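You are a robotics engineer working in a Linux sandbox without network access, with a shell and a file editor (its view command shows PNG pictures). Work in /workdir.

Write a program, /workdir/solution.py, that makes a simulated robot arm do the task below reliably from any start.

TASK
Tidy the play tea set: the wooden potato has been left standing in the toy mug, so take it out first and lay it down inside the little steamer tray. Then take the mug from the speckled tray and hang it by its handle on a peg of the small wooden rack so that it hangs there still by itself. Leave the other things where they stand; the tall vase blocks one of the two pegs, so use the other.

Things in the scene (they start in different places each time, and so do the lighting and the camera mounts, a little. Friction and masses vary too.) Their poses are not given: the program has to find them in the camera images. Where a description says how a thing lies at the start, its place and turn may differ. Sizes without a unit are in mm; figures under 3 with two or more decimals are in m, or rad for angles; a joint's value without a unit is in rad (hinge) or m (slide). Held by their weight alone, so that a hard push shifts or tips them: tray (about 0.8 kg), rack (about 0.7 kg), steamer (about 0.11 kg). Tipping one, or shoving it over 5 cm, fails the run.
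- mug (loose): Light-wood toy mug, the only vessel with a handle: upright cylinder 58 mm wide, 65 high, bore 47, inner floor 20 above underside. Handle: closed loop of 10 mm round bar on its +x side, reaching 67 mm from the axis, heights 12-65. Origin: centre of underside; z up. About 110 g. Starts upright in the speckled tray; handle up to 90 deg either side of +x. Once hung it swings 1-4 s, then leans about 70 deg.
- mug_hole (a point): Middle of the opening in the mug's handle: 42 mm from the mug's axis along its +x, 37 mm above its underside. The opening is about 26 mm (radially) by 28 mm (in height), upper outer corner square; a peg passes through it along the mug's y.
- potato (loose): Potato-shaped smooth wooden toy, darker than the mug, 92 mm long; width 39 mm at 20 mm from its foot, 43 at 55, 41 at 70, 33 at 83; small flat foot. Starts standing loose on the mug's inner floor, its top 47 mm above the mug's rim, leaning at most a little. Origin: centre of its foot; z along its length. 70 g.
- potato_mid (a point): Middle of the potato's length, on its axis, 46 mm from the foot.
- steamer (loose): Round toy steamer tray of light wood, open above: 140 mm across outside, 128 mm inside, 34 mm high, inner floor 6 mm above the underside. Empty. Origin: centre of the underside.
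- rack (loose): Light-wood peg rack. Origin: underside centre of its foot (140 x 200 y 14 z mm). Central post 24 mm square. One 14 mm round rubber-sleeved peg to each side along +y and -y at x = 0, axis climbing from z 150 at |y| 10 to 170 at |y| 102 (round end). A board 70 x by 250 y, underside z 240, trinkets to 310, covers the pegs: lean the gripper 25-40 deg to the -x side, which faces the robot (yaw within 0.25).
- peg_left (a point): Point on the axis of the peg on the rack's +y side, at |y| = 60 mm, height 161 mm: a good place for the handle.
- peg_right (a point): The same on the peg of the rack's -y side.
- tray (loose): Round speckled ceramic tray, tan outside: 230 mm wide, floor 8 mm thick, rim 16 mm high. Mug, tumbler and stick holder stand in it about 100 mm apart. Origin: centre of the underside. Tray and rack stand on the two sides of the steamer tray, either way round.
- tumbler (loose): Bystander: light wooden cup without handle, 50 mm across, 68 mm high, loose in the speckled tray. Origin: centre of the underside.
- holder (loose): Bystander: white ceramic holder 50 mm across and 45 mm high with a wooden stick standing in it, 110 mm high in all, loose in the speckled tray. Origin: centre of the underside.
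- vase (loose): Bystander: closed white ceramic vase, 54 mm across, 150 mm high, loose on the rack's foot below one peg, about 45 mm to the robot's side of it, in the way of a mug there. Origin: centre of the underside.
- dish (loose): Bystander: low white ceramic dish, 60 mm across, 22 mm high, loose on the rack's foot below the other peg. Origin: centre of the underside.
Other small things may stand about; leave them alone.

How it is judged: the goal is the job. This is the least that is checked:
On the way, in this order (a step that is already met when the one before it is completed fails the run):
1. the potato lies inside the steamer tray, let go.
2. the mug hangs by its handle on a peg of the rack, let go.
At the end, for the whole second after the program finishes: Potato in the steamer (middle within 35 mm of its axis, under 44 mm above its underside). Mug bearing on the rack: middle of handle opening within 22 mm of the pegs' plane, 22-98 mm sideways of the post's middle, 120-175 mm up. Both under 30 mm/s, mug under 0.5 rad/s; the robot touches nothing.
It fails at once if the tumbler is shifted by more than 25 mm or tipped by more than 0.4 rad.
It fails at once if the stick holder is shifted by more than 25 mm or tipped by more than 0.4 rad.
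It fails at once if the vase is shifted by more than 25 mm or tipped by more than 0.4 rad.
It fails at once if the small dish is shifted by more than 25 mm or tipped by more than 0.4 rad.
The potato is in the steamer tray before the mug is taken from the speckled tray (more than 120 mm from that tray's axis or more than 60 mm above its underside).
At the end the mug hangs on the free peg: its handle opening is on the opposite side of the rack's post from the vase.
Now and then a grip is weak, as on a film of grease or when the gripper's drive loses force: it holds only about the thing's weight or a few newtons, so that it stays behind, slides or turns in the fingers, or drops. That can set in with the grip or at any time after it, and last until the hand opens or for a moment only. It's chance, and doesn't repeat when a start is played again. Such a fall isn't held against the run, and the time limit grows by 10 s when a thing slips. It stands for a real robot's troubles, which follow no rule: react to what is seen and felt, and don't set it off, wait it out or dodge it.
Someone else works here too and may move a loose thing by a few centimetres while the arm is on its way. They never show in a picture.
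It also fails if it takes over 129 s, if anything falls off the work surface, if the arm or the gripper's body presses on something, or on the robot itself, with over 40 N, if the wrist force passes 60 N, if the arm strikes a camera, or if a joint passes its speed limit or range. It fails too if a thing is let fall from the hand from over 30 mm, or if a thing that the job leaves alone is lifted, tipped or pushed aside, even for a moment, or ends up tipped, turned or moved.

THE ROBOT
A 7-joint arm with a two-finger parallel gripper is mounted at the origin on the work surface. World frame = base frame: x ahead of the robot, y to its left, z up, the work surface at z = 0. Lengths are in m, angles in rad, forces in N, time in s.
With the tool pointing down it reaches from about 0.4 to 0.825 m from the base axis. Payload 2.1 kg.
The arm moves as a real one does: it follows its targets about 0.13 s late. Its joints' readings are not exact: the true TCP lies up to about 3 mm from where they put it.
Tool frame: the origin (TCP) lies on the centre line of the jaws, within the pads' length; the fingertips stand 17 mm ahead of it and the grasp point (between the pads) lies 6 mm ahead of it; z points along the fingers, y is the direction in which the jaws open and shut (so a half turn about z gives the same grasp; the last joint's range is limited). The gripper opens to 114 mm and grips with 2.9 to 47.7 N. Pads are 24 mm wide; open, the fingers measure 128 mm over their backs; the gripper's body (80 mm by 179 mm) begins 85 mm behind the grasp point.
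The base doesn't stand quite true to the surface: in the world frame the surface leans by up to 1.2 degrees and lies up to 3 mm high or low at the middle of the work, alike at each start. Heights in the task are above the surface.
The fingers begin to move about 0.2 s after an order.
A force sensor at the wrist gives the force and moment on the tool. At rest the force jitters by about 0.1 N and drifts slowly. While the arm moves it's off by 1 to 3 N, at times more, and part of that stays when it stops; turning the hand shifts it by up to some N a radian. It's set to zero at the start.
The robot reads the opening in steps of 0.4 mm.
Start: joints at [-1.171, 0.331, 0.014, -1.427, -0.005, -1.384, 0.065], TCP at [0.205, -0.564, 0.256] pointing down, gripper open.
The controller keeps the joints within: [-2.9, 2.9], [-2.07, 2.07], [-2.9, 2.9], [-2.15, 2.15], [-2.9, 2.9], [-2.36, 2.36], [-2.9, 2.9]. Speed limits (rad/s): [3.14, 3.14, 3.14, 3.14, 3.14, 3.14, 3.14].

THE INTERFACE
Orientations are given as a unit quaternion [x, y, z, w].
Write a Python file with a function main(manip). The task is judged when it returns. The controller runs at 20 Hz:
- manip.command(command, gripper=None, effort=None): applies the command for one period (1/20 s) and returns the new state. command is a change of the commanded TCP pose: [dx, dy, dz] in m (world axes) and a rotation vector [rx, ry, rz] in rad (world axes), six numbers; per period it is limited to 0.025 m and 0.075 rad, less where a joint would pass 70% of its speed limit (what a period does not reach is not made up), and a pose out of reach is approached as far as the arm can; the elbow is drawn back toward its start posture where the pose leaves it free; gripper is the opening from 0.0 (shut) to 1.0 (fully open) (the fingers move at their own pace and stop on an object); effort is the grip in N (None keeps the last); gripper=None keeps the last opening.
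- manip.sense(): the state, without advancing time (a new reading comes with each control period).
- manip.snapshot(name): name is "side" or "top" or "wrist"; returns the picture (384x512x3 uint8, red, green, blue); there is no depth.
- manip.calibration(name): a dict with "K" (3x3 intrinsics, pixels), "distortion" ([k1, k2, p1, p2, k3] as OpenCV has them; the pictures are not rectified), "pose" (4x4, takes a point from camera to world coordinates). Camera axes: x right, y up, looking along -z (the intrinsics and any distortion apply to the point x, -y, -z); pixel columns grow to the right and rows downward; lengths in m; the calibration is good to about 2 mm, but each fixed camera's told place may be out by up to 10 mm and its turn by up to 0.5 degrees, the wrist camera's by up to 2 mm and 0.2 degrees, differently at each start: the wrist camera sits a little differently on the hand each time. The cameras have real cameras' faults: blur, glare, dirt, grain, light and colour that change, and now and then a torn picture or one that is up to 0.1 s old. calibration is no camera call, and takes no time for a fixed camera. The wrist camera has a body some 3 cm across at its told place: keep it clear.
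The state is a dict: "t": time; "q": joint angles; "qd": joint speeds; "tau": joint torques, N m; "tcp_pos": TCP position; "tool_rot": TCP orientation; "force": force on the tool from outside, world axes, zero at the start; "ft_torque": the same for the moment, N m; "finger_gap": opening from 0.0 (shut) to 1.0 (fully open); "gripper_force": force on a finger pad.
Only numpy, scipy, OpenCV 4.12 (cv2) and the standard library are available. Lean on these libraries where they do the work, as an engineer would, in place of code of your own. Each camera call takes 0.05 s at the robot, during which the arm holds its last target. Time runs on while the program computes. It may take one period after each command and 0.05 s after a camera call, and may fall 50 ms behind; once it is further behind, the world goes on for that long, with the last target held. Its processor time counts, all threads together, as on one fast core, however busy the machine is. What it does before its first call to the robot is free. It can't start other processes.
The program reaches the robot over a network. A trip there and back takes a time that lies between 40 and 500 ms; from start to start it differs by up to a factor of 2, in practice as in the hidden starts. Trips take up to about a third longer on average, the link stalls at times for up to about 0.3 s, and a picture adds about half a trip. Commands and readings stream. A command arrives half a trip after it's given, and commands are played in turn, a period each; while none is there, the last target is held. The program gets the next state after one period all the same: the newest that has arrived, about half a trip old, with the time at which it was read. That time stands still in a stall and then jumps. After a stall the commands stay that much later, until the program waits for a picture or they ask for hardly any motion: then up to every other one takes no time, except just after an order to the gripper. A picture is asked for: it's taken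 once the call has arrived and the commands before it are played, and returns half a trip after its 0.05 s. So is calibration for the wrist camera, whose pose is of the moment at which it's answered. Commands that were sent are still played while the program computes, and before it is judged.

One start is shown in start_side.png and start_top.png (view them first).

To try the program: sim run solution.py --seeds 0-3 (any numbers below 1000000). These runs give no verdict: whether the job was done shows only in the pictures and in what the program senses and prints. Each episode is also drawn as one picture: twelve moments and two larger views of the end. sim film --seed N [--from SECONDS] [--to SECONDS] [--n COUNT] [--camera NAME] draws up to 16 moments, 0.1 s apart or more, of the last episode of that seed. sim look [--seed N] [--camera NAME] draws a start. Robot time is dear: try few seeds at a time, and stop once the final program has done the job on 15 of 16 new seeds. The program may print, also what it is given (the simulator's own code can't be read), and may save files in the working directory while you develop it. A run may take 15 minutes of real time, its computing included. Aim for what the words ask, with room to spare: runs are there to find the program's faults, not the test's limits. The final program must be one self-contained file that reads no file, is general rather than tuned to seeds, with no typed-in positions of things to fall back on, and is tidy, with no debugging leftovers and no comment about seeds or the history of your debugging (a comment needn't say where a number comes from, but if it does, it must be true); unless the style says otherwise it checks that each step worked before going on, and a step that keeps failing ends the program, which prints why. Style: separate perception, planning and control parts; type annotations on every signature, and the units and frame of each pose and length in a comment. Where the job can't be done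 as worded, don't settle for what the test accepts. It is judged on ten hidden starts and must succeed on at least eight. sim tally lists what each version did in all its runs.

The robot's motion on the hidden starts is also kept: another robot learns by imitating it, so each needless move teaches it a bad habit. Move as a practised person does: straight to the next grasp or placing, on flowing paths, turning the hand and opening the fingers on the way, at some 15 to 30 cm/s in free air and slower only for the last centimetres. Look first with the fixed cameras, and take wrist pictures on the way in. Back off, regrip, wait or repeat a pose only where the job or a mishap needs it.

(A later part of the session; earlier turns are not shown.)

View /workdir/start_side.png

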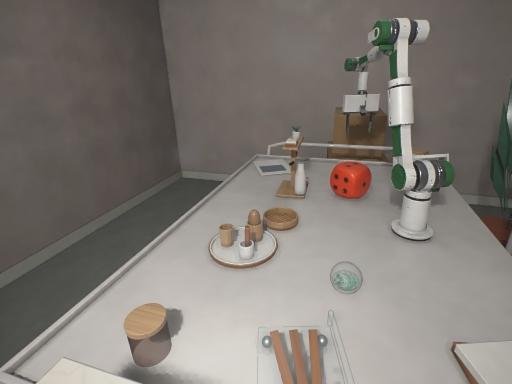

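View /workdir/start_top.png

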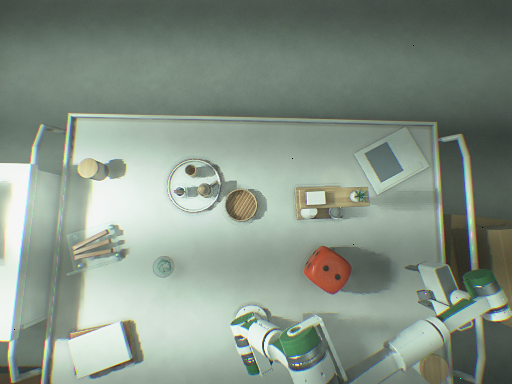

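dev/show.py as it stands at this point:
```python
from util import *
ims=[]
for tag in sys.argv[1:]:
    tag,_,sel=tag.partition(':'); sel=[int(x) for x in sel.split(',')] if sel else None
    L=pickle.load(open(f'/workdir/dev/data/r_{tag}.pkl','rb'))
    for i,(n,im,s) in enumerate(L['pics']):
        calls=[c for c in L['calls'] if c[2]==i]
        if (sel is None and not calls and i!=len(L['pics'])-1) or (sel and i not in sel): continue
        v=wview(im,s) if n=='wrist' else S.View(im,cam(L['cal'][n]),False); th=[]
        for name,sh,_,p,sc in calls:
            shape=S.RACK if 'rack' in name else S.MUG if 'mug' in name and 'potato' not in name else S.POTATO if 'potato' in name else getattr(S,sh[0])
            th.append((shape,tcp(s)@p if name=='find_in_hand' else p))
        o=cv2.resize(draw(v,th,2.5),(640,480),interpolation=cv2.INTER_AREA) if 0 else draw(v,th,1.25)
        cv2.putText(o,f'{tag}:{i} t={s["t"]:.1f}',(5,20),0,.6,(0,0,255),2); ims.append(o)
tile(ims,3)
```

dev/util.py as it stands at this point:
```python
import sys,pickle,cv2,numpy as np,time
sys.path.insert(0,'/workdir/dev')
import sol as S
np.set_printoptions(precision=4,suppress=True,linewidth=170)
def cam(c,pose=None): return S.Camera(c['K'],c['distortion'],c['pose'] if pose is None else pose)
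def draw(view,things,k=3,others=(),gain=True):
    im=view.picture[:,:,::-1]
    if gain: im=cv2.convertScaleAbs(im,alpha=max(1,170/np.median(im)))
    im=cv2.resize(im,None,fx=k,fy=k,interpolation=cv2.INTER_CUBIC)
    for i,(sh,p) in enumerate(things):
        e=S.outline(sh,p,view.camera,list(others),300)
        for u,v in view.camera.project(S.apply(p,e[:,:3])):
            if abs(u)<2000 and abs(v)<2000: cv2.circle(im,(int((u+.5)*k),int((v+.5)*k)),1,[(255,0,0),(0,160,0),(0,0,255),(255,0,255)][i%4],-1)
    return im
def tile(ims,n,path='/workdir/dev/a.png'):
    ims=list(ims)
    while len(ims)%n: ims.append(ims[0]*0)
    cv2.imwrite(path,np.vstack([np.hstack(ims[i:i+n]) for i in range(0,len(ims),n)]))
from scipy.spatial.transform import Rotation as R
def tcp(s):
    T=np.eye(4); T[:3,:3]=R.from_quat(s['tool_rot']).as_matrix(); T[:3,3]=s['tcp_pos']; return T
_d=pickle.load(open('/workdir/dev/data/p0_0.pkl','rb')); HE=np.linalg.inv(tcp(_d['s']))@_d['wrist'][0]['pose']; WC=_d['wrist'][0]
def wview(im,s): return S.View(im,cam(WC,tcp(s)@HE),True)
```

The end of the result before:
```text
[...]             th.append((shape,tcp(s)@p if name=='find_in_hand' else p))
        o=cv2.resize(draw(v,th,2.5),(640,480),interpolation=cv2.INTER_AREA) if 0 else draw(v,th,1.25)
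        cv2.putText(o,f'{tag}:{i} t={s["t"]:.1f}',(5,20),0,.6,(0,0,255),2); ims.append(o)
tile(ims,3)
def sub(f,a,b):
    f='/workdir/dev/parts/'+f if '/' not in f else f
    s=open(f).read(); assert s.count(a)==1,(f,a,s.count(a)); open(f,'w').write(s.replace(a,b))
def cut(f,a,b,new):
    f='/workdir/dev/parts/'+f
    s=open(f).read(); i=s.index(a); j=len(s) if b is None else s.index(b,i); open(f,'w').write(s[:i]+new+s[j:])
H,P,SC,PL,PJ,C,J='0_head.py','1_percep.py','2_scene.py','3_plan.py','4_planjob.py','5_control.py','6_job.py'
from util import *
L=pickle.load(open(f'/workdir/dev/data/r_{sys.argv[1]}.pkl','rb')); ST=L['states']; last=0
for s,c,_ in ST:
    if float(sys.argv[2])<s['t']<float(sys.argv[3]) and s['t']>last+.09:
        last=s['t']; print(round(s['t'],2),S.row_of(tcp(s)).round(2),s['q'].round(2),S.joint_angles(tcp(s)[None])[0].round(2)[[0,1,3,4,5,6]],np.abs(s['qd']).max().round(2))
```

```bash
cd /workdir; sim film --seed 9 --from 14 --to 30 --n 16 --camera wrist; sim film --seed 9 --from 14 --to 30 --n 16 --camera side; cd dev; python3 show.py 60491:4,5,6,7,8,9; python3 - <<E
from util import *
L=pickle.load(open('data/r_60491.pkl','rb')); last=0
for s,c,g in L['states']:
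    if 14<s['t']<32 and (s['t']>last+.19 or g is not None):
        last=s['t']; print(round(s['t'],2),S.row_of(tcp(s)).round(3),s['force'].round(1),round(s['finger_gap']*114,1),round(s['gripper_force'],1),g)
for c in L['calls']: print(c[0],c[1],c[2],c[3][:3,3].round(3),round(c[4],2))
print([(i,n,round(s['t'],1)) for i,(n,im,s) in enumerate(L['pics'])])
E
```

```text
picture: /workdir/pics/part_7_9.png
picture: /workdir/pics/part_8_9.png
14.43 [ 0.437  0.009  0.031 -0.392 -0.     0.787] [-0.1  0.4 -0.7] 55.9 0.0 None
14.62 [ 0.437  0.009  0.031 -0.392 -0.     0.787] [-0.   0.4 -0.7] 55.9 0.0 None
14.82 [ 0.438  0.009  0.032 -0.392  0.     0.785] [-0.3  0.3 -0.2] 55.9 0.0 0.7192982456140351
15.07 [ 0.437  0.009  0.043 -0.392 -0.001  0.787] [-0.2  2.3 -2.1] 55.9 0.0 None
15.28 [ 0.438  0.009  0.073 -0.391 -0.001  0.777] [ 0.7  0.5 -1.7] 57.5 0.0 None
15.48 [ 0.447  0.026  0.106 -0.368 -0.005  0.705] [-1.3 -0.1 -0.6] 79.5 0.0 None
15.68 [ 0.463  0.069  0.135 -0.302  0.     0.579] [-0.1  1.6  0.5] 81.8 0.0 None
15.92 [ 0.486  0.121  0.165 -0.229  0.003  0.421] [-0.1 -0.8 -0.8] 81.8 0.0 None
16.12 [ 0.516  0.164  0.176 -0.169  0.003  0.289] [-0.4  2.8 -1.4] 81.8 0.0 None
16.33 [ 0.55   0.207  0.175 -0.11   0.005  0.156] [0.5 0.4 0.1] 81.8 0.0 None
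17.38 [ 0.589  0.257  0.148 -0.027  0.001 -0.   ] [-0.4  0.7 -0.2] 81.8 0.0 0.7192982456140351
17.57 [ 0.589  0.257  0.148 -0.027  0.    -0.   ] [-0.4  0.4 -0.2] 81.8 0.0 None
17.79 [ 0.589  0.257  0.146 -0.025 -0.    -0.001] [-0.5  0.6  0.1] 81.8 0.0 None
18.01 [ 0.59   0.257  0.132 -0.014  0.    -0.001] [-0.3 -0.4 -0.1] 81.8 0.0 None
18.23 [0.59  0.257 0.105 0.003 0.    0.   ] [-0.6  0.8  0.3] 81.8 0.0 None
18.46 [ 0.591  0.257  0.085  0.013 -0.    -0.   ] [-0.5 -0.1 -0. ] 81.8 0.0 None
18.67 [ 0.591  0.257  0.073  0.013  0.    -0.001] [-0.4  0.2 -0.2] 81.8 0.0 None
18.71 [ 0.591  0.257  0.071  0.013  0.    -0.001] [ 0.2  0.5 -0. ] 81.8 0.0 0.0
18.92 [ 0.591  0.257  0.065  0.013  0.    -0.   ] [-0.5  1.4 -0.1] 81.8 0.0 None
19.17 [ 0.591  0.257  0.063  0.013  0.    -0.   ] [-0.6  0.3 -0.1] 81.1 0.0 None
19.37 [ 0.59   0.257  0.063  0.014 -0.     0.001] [-0.3  0.6 -0.2] 58.6 25.0 None
19.57 [ 0.59   0.257  0.063  0.014 -0.    -0.   ] [0.2 0.7 1.8] 58.6 25.0 None
19.76 [ 0.59   0.257  0.063  0.014 -0.     0.   ] [-0.3  0.4  1.8] 58.6 25.0 None
19.96 [ 0.589  0.257  0.064  0.014 -0.001  0.004] [-1.2  0.6 -1.2] 58.6 25.0 None
20.22 [ 0.59   0.257  0.089  0.013 -0.001  0.004] [ 0.3 -0.  -0.8] 58.6 25.0 None
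20.47 [ 0.591  0.257  0.146  0.014 -0.     0.001] [2.7 0.8 0.3] 58.6 25.0 None
20.68 [ 0.584  0.247  0.191  0.019 -0.    -0.017] [0.7 1.6 1. ] 58.6 25.0 None
20.99 [ 0.55   0.185  0.223  0.03  -0.016 -0.075] [-0.8 -2.1 -2.2] 58.6 25.0 None
21.23 [ 0.526  0.135  0.233  0.037 -0.025 -0.127] [ 0.6  0.4 -3.6] 58.6 25.0 None
21.43 [ 0.502  0.093  0.244  0.048 -0.034 -0.171] [-1.8  0.1 -1. ] 58.6 25.0 None
21.68 [ 0.472  0.036  0.261  0.059 -0.046 -0.23 ] [-0.7  0.3  0. ] 58.6 25.0 None
21.88 [ 0.448 -0.015  0.273  0.055 -0.053 -0.278] [ 0.3  2.  -0.8] 56.7 25.0 None
22.07 [ 0.423 -0.059  0.281  0.065 -0.061 -0.326] [-0.3  1.  -1.4] 56.7 25.0 None
22.27 [ 0.399 -0.104  0.286  0.072 -0.069 -0.373] [-2.1  1.3 -1.2] 56.7 25.0 None
22.47 [ 0.38  -0.15   0.292  0.08  -0.078 -0.424] [-0.3  0.1 -0.1] 56.7 25.0 None
22.67 [ 0.372 -0.19   0.285  0.083 -0.082 -0.46 ] [-1.4  0.7 -3. ] 56.7 25.0 None
22.88 [ 0.373 -0.222  0.273  0.089 -0.087 -0.49 ] [-0.9  0.6 -1.1] 56.7 25.0 None
23.07 [ 0.376 -0.244  0.261  0.093 -0.09  -0.511] [-0.1 -0.9  0.4] 56.7 25.0 None
23.27 [ 0.379 -0.264  0.251  0.098 -0.094 -0.53 ] [-0.3  0.5 -0.6] 56.7 25.0 None
23.47 [ 0.381 -0.282  0.239  0.108 -0.104 -0.538] [-0.8  0.2 -1.6] 56.7 25.0 None
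23.69 [ 0.385 -0.301  0.229  0.112 -0.106 -0.556] [-0.5  0.9 -1.8] 56.7 25.0 None
23.92 [ 0.392 -0.318  0.219  0.121 -0.113 -0.576] [-0.8  1.5 -1.1] 56.7 25.0 None
24.16 [ 0.399 -0.339  0.207  0.125 -0.117 -0.597] [-1.7  1.  -0.8] 56.7 25.0 None
24.38 [ 0.407 -0.359  0.195  0.129 -0.122 -0.616] [-0.4  0.5 -1.7] 56.7 25.0 None
24.57 [ 0.419 -0.381  0.184  0.132 -0.126 -0.635] [ 0.7  2.  -2.5] 56.7 25.0 None
24.76 [ 0.436 -0.409  0.171  0.136 -0.132 -0.657] [-0.7  1.3  0. ] 56.7 25.0 None
26.07 [ 0.472 -0.456  0.153  0.134 -0.139 -0.698] [-0.9  0.6 -1. ] 56.7 25.0 None
26.28 [ 0.472 -0.456  0.153  0.134 -0.139 -0.699] [-0.7  0.9 -1. ] 56.7 25.0 None
26.51 [ 0.473 -0.457  0.151  0.134 -0.138 -0.697] [-1.   0.9 -1.1] 56.7 25.0 None
26.74 [ 0.478 -0.45   0.159  0.133 -0.14  -0.698] [-1.1  0.8 -3.3] 56.7 25.0 None
26.93 [ 0.49  -0.433  0.171  0.14  -0.14  -0.699] [-0.8  0.5 -0.1] 56.7 25.0 None
27.13 [ 0.501 -0.411  0.181  0.153 -0.135 -0.7  ] [-0.1 -0.2 -1.7] 56.7 25.0 None
27.33 [ 0.503 -0.4    0.182  0.152 -0.138 -0.699] [-1.3  0.7 -1.1] 56.7 25.0 None
27.54 [ 0.5   -0.392  0.18   0.145 -0.142 -0.698] [-1.6 -0.3 -1.1] 56.7 25.0 None
27.78 [ 0.498 -0.378  0.177  0.147 -0.139 -0.698] [-0.8 -0.2 -2.9] 56.7 25.0 None
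27.98 [ 0.498 -0.368  0.177  0.146 -0.142 -0.701] [-0.7 -2.6 -0.9] 56.7 25.0 None
28.18 [ 0.495 -0.356  0.173  0.148 -0.139 -0.699] [-1.2 -1.5 -1.4] 56.7 25.0 None
28.39 [ 0.494 -0.346  0.17   0.149 -0.138 -0.698] [-0.  -0.4 -1.7] 56.7 25.0 None
28.88 [ 0.495 -0.338  0.165  0.154 -0.138 -0.699] [-0.9  0.3 -1.2] 56.7 25.0 0.7192982456140351
29.07 [ 0.494 -0.34   0.165  0.151 -0.139 -0.699] [-0.6  0.8 -1.2] 56.7 25.0 None
29.27 [ 0.494 -0.341  0.165  0.15  -0.14  -0.699] [-0.5  0.6 -0.8] 56.7 25.0 None
29.47 [ 0.494 -0.341  0.164  0.149 -0.139 -0.699] [-0.4  0.2  0. ] 73.4 0.0 None
29.67 [ 0.492 -0.341  0.165  0.149 -0.139 -0.698] [-0.8  0.6 -0.2] 81.8 0.0 None
29.89 [ 0.483 -0.339  0.179  0.152 -0.139 -0.699] [-0.3  1.   0.6] 81.8 0.0 None
30.09 [ 0.467 -0.34   0.198  0.15  -0.139 -0.699] [0.1 1.7 0.9] 81.8 0.0 None
find_round ['TRAY'] 2 [0.542 0.23  0.   ] 0.7
find_mug ['FULL_MUG_BODY'] 2 [0.594 0.258 0.008] 0.61
find_potato_in_mug [] 2 [0.594 0.258 0.028] 0.58
find_round ['TUMBLER'] 2 [0.495 0.267 0.009] 0.72
find_round ['HOLDER'] 2 [0.531 0.173 0.008] 0.48
find_round ['STEAMER'] 3 [ 0.416  0.018 -0.002] 0.64
find_in_hand ['POTATO'] 3 [-0.048 -0.001  0.056] 0.55
find_loose_potato [] 4 [0.364 0.039 0.021] 0.48
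find_mug ['MUG_BODY'] 5 [0.596 0.258 0.008] 0.64
find_round ['TUMBLER'] 5 [0.497 0.267 0.009] 0.62
find_round ['HOLDER'] 5 [0.534 0.179 0.008] 0.52
find_in_hand ['MUG'] 6 [-0.029  0.002  0.052] 0.33
find_rack [] 6 [ 0.534 -0.281 -0.007] 0.62
find_in_hand ['MUG'] 7 [-0.029  0.001  0.051] 0.57
find_hanging_mug [] 8 [ 0.569 -0.304  0.087] 0.1
find_hanging_mug [] 9 [ 0.569 -0.304  0.087] 0.1
find_hanging_mug [] 10 [ 0.569 -0.304  0.087] 0.1
find_hanging_mug [] 11 [ 0.569 -0.304  0.087] 0.1
find_hanging_mug [] 12 [ 0.568 -0.304  0.087] 0.1
find_hanging_mug [] 13 [ 0.569 -0.304  0.087] 0.09
find_hanging_mug [] 14 [ 0.569 -0.304  0.087] 0.1
find_hanging_mug [] 15 [ 0.569 -0.303  0.088] 0.09
find_mug ['MUG_BODY'] 16 [ 0.495 -0.271  0.008] 0.23
find_mug ['MUG_BODY'] 17 [0.41  0.045 0.005] 0.43
find_mug ['MUG_BODY'] 18 [0.457 0.003 0.004] 0.25
find_mug ['MUG_BODY'] 19 [0.457 0.002 0.004] 0.24
find_mug ['MUG_BODY'] 20 [0.457 0.031 0.004] 0.41
find_mug ['MUG_BODY'] 21 [ 0.659 -0.422 -0.009] 0.46
find_mug ['MUG_BODY'] 22 [ 0.654 -0.418 -0.009] 0.62
find_round ['TUMBLER'] 22 [0.494 0.249 0.009] 0.0
find_round ['HOLDER'] 22 [0.531 0.161 0.008] 0.0
find_in_hand ['MUG'] 23 [ 0.013 -0.001  0.053] 0.6
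find_rack [] 23 [ 0.532 -0.248 -0.006] 0.44
find_in_hand ['MUG'] 24 [ 0.014 -0.001  0.053] 0.55
find_hanging_mug [] 25 [ 0.564 -0.302  0.089] 0.64
find_hanging_mug [] 26 [ 0.564 -0.302  0.089] 0.63
[(0, 'top', 0.3), (1, 'side', 1.6), (2, 'wrist', 6.4), (3, 'wrist', 12.0), (4, 'wrist', 14.3), (5, 'wrist', 17.2), (6, 'wrist', 25.8), (7, 'wrist', 28.8), (8, 'wrist', 32.8), (9, 'wrist', 33.4), (10, 'wrist', 33.8), (11, 'wrist', 34.5), (12, 'wrist', 35.0), (13, 'wrist', 35.5), (14, 'wrist', 36.0), (15, 'wrist', 36.5), (16, 'wrist', 39.0), (17, 'top', 40.3), (18, 'wrist', 43.6), (19, 'wrist', 44.8), (20, 'wrist', 47.0), (21, 'top', 48.4), (22, 'wrist', 52.5), (23, 'wrist', 58.9), (24, 'wrist', 62.0), (25, 'wrist', 66.0), (26, 'wrist', 66.5)]
```

View /workdir/dev/a.png

View /workdir/pics/part_7_9.png

View /workdir/pics/part_8_9.png

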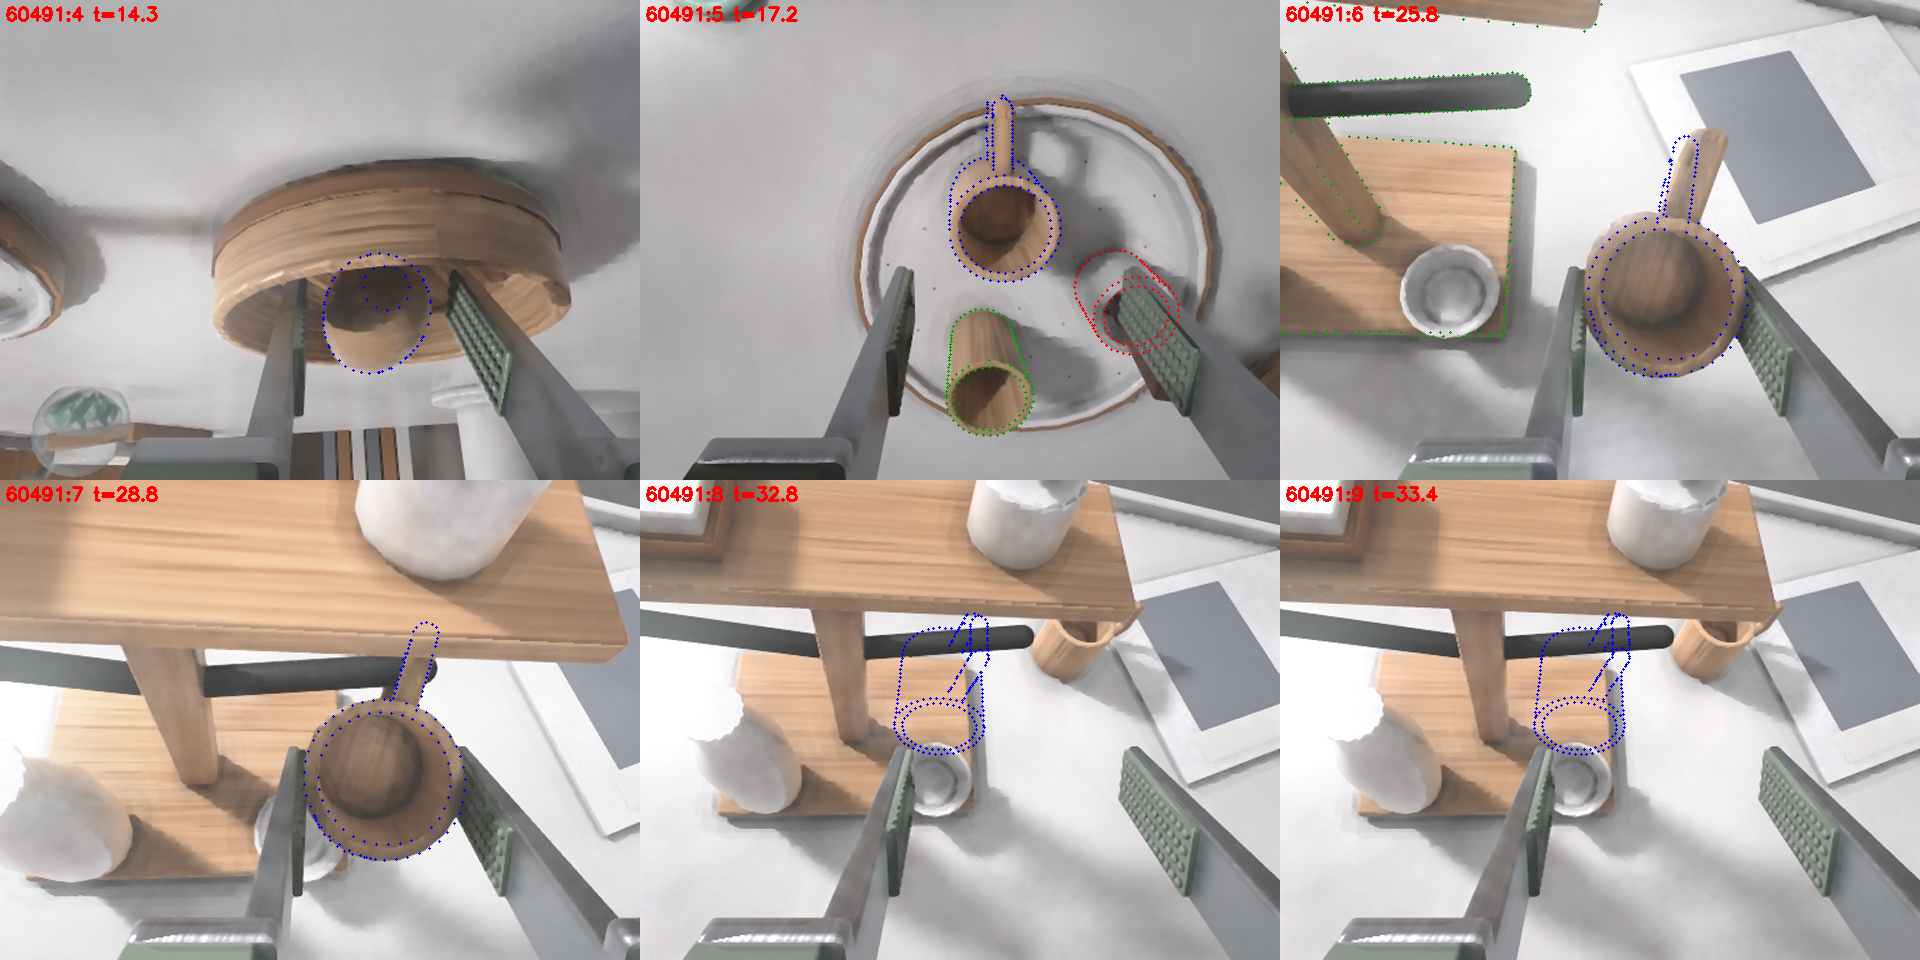

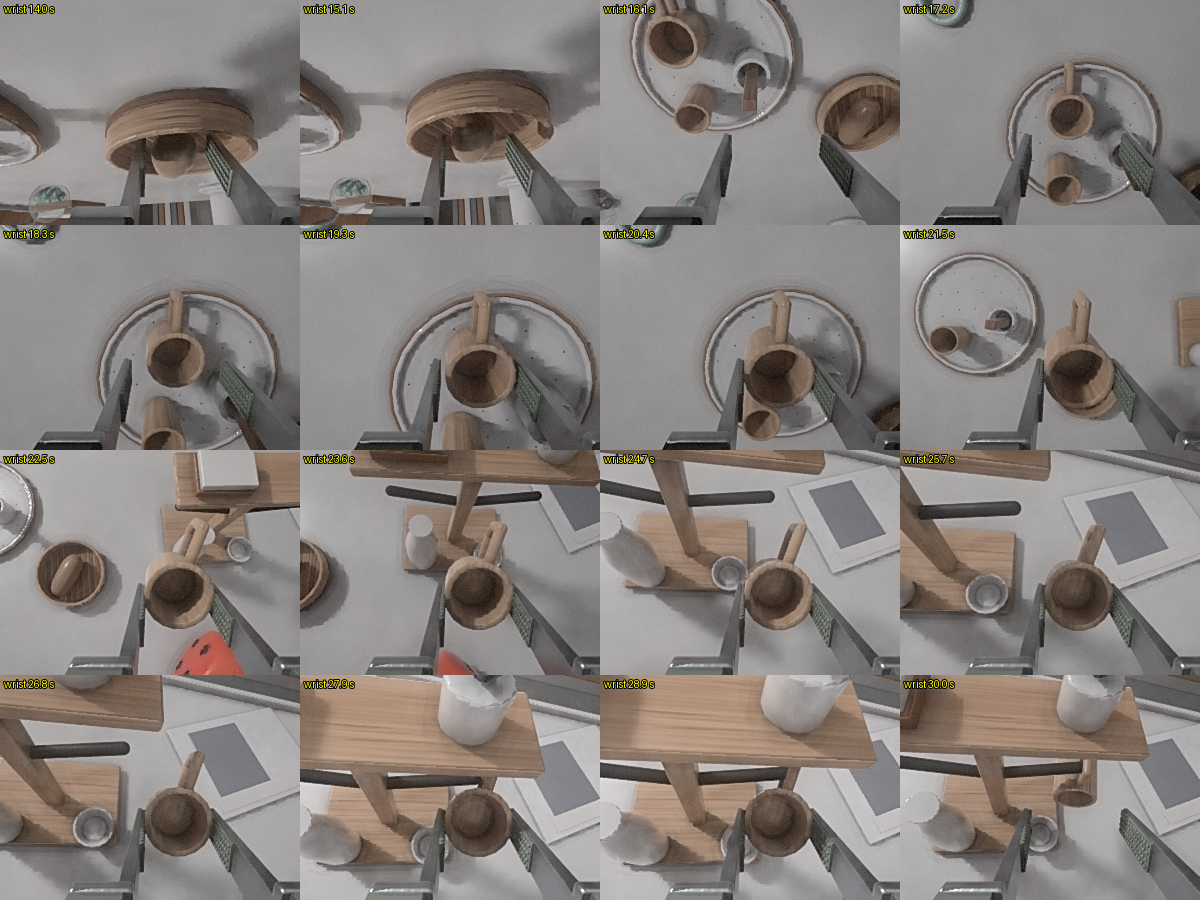

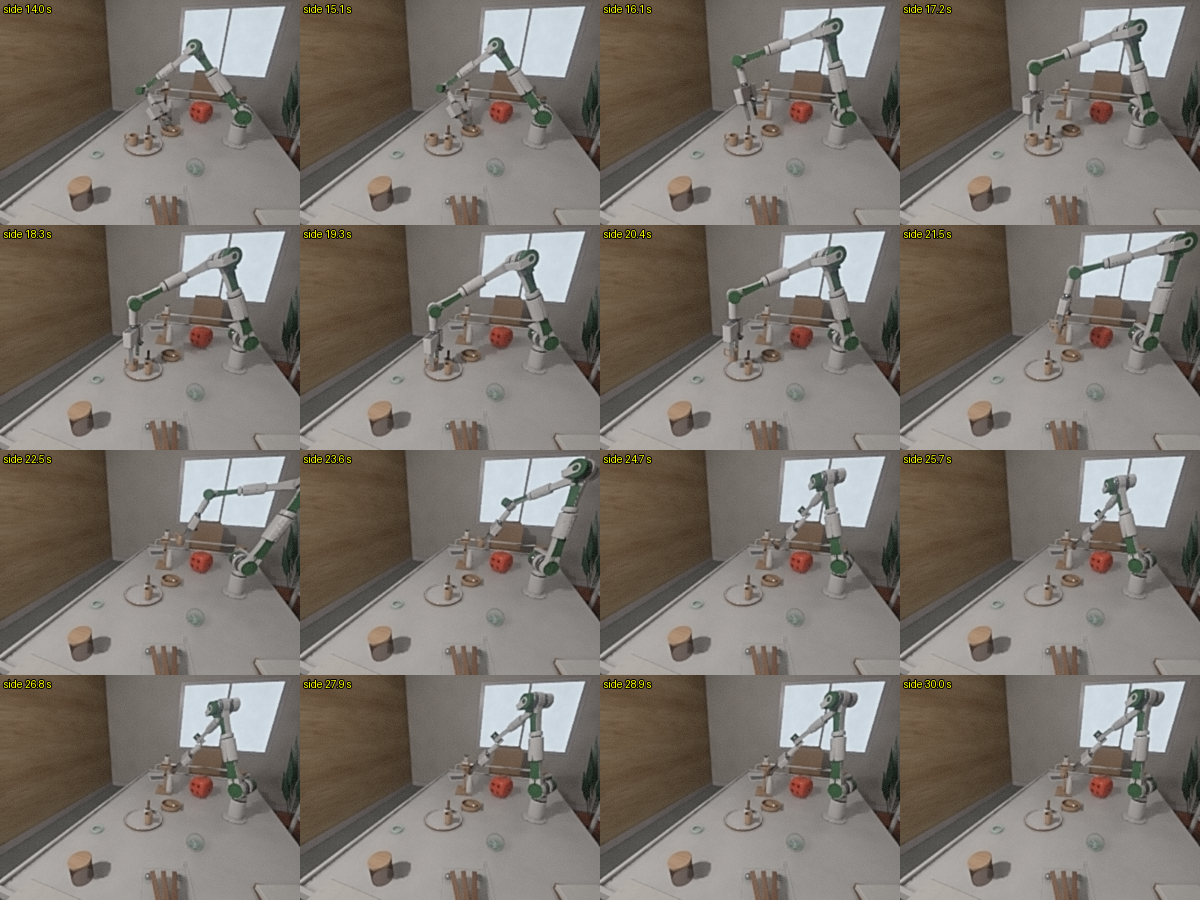

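```bash
cd /workdir; sim tally | tail -15; sim --help | head -30; cd dev; cat > t20.py <<'E'
from util import *
L=pickle.load(open('data/r_60491.pkl','rb'))
ims=[]
body=S.MUG_BODY+S.Shape([],S.no_links(),S.circle(0.0235,0.020),S.no_points())
mug=body+S.HANDLE
for i in (6,7,23):
    n,im,s=L['pics'][i]; v=wview(im,s); hand=tcp(s)
    held=[c for c in L['calls'] if c[2]==i and c[0]=='find_in_hand'][0][3]
    others=[(S.fingers(s['finger_gap']*.114),hand)]
    if i==7: others.append((S.RACK_FRAME,[c for c in L['calls'] if c[0]=='find_rack'][1][3]))
    res=[]
    for lean in np.radians([-20,-10,0,10,20]):
      for yaw in np.radians([-20,-10,0,10]):
        p=np.array([0,0,.065])
        st=hand@held@S.shift(*p)@S.turn(lean*S.Y)@S.turn(yaw*S.Z)@S.shift(*-p)
        f=S.fit(v,mug,st,(.004,.003,.004,.05,.2,.2),others,6,p)
        res.append(f)
    res.sort(key=lambda f:-f.score)
    print(i,'old hole',(S.apply(held,S.MUG_HOLE)*1000).round(1),held[:3,2].round(2),held[:3,0].round(2))
    for f in res[:8]:
        h=S.inverse(hand)@f.pose; print('   ',round(f.score,2),(S.apply(h,S.MUG_HOLE)*1000).round(1),h[:3,2].round(2),h[:3,0].round(2),(h[:3,3]*1000).round(1))
    o=draw(v,[(mug,res[0].pose)],4,others); ims.append(o[300:1350,700:1600] if i!=7 else o[300:1350,700:1600])
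tile(ims,3)
E
python3 t20.py
```

View /workdir/dev/a.png

```text
version 1, dev/probe0.py: 2 runs, on seeds 0-1; peak wrist force 0 N, highest fall 0 mm, largest shift of a thing to be left alone 0 mm
version 2, dev/probe1.py: 2 runs, on seeds 0-1; peak wrist force 30 N, highest fall 0 mm, largest shift of a thing to be left alone 64 mm
version 3, dev/probe2.py: 1 runs, on seeds 0; peak wrist force 34 N, highest fall 0 mm, largest shift of a thing to be left alone 0 mm
version 4, dev/run.py: 2 runs, on seeds 0-1; peak wrist force 6 N, highest fall 2 mm, largest shift of a thing to be left alone 8 mm
version 5, dev/run.py: 4 runs, on seeds 2-5; peak wrist force 3 N, highest fall 2 mm, largest shift of a thing to be left alone 0 mm
version 6, dev/run.py: 6 runs, on seeds 6-11; peak wrist force 5 N, highest fall 42 mm, largest shift of a thing to be left alone 36 mm
The program as it stands hasn't run.
usage: sim [-h] {run,look,film,tally} ...

positional arguments:
  {run,look,film,tally}

options:
  -h, --help            show this help message and exit
6 old hole [26.3  8.9 45.4] [ 0.58 -0.02 -0.82] [0.81 0.18 0.56]
    0.54 [37.6 13.3 33.7] [ 0.3  -0.04 -0.95] [0.91 0.32 0.27] [-11.6   1.4  57.5]
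    0.54 [37.2 13.4 34.2] [ 0.31 -0.03 -0.95] [0.91 0.32 0.28] [-12.1   1.1  57.6]
    0.53 [36.7 13.4 34.7] [ 0.32 -0.02 -0.95] [0.9  0.32 0.29] [-12.9   0.8  57.4]
    0.5 [38.1 12.  33.7] [ 0.3  -0.04 -0.95] [0.92 0.28 0.28] [-11.7   1.7  57.1]
    0.49 [29.7 12.7 39.8] [ 0.48  0.04 -0.88] [0.82 0.34 0.46] [-22.4  -3.2  52.8]
    0.42 [26.8 10.8 43.1] [ 0.57 -0.04 -0.82] [0.8  0.24 0.55] [-28.    2.3  50.6]
    0.38 [21.8 13.7 44.6] [ 0.64  0.04 -0.77] [0.71 0.35 0.61] [-31.7  -2.6  47.5]
    0.33 [19.4  9.2 47.3] [ 0.7   0.04 -0.71] [0.68 0.23 0.69] [-35.4  -2.2  44.5]
7 old hole [25.2 13.8 41.9] [ 0.56 -0.03 -0.83] [0.79 0.32 0.52]
    0.52 [38.5 14.5 30.9] [ 0.28 -0.14 -0.95] [0.93 0.29 0.23] [-10.7   7.6  56.6]
    0.51 [26.6 13.8 39.6] [ 0.56 -0.04 -0.83] [0.79 0.33 0.51] [-27.2   1.3  48.8]
    0.51 [36.1 12.1 34.5] [ 0.33 -0.01 -0.95] [0.9  0.3  0.31] [-13.9  -0.3  56.6]
    0.47 [24.7 13.3 40.2] [ 0.59 -0.02 -0.81] [0.76 0.34 0.55] [-29.3  -0.1  47. ]
    0.44 [24.3 13.2 40.2] [ 0.6  -0.02 -0.8 ] [0.76 0.34 0.56] [-29.7  -0.4  46.2]
    0.44 [34.3 16.8 33.9] [ 0.32 -0.01 -0.95] [0.86 0.42 0.29] [-13.8  -0.5  56.7]
    0.36 [37.4  5.6 35.1] [ 0.32 -0.01 -0.95] [0.94 0.15 0.32] [-13.8  -0.5  56.9]
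    0.36 [31.8 21.4 33.3] [ 0.33 -0.01 -0.95] [0.81 0.52 0.27] [-14.2  -0.1  56.9]
23 old hole [48.9 -0.6 10.1] [-0.16  0.   -0.99] [ 0.99 -0.   -0.16]
    0.59 [49.  -0.9  9.9] [-0.16  0.   -0.99] [ 0.99 -0.   -0.16] [13.2 -1.  53. ]
    0.58 [48.9 -0.9 10. ] [-0.16  0.   -0.99] [ 0.99 -0.   -0.16] [13.2 -0.9 53.1]
    0.58 [49.  -0.9 10. ] [-0.15  0.   -0.99] [ 0.99 -0.   -0.15] [13.2 -1.  53. ]
    0.4 [48.5 -8.4  9.7] [-0.16  0.01 -0.99] [ 0.97 -0.18 -0.16] [13.5 -1.2 52.8]
    0.4 [48.5 -8.3  9.6] [-0.16  0.01 -0.99] [ 0.97 -0.18 -0.16] [13.5 -1.2 52.7]
    0.4 [48.5 -8.4  9.7] [-0.16  0.01 -0.99] [ 0.97 -0.18 -0.16] [13.5 -1.2 52.7]
    0.35 [48.7  5.9  9.7] [-0.15  0.01 -0.99] [ 0.97  0.16 -0.15] [13.5 -1.2 52.6]
    0.3 [41.8  0.3 21.6] [ 0.14  0.02 -0.99] [0.99 0.03 0.14] [-5.  -1.9 52.3]
```

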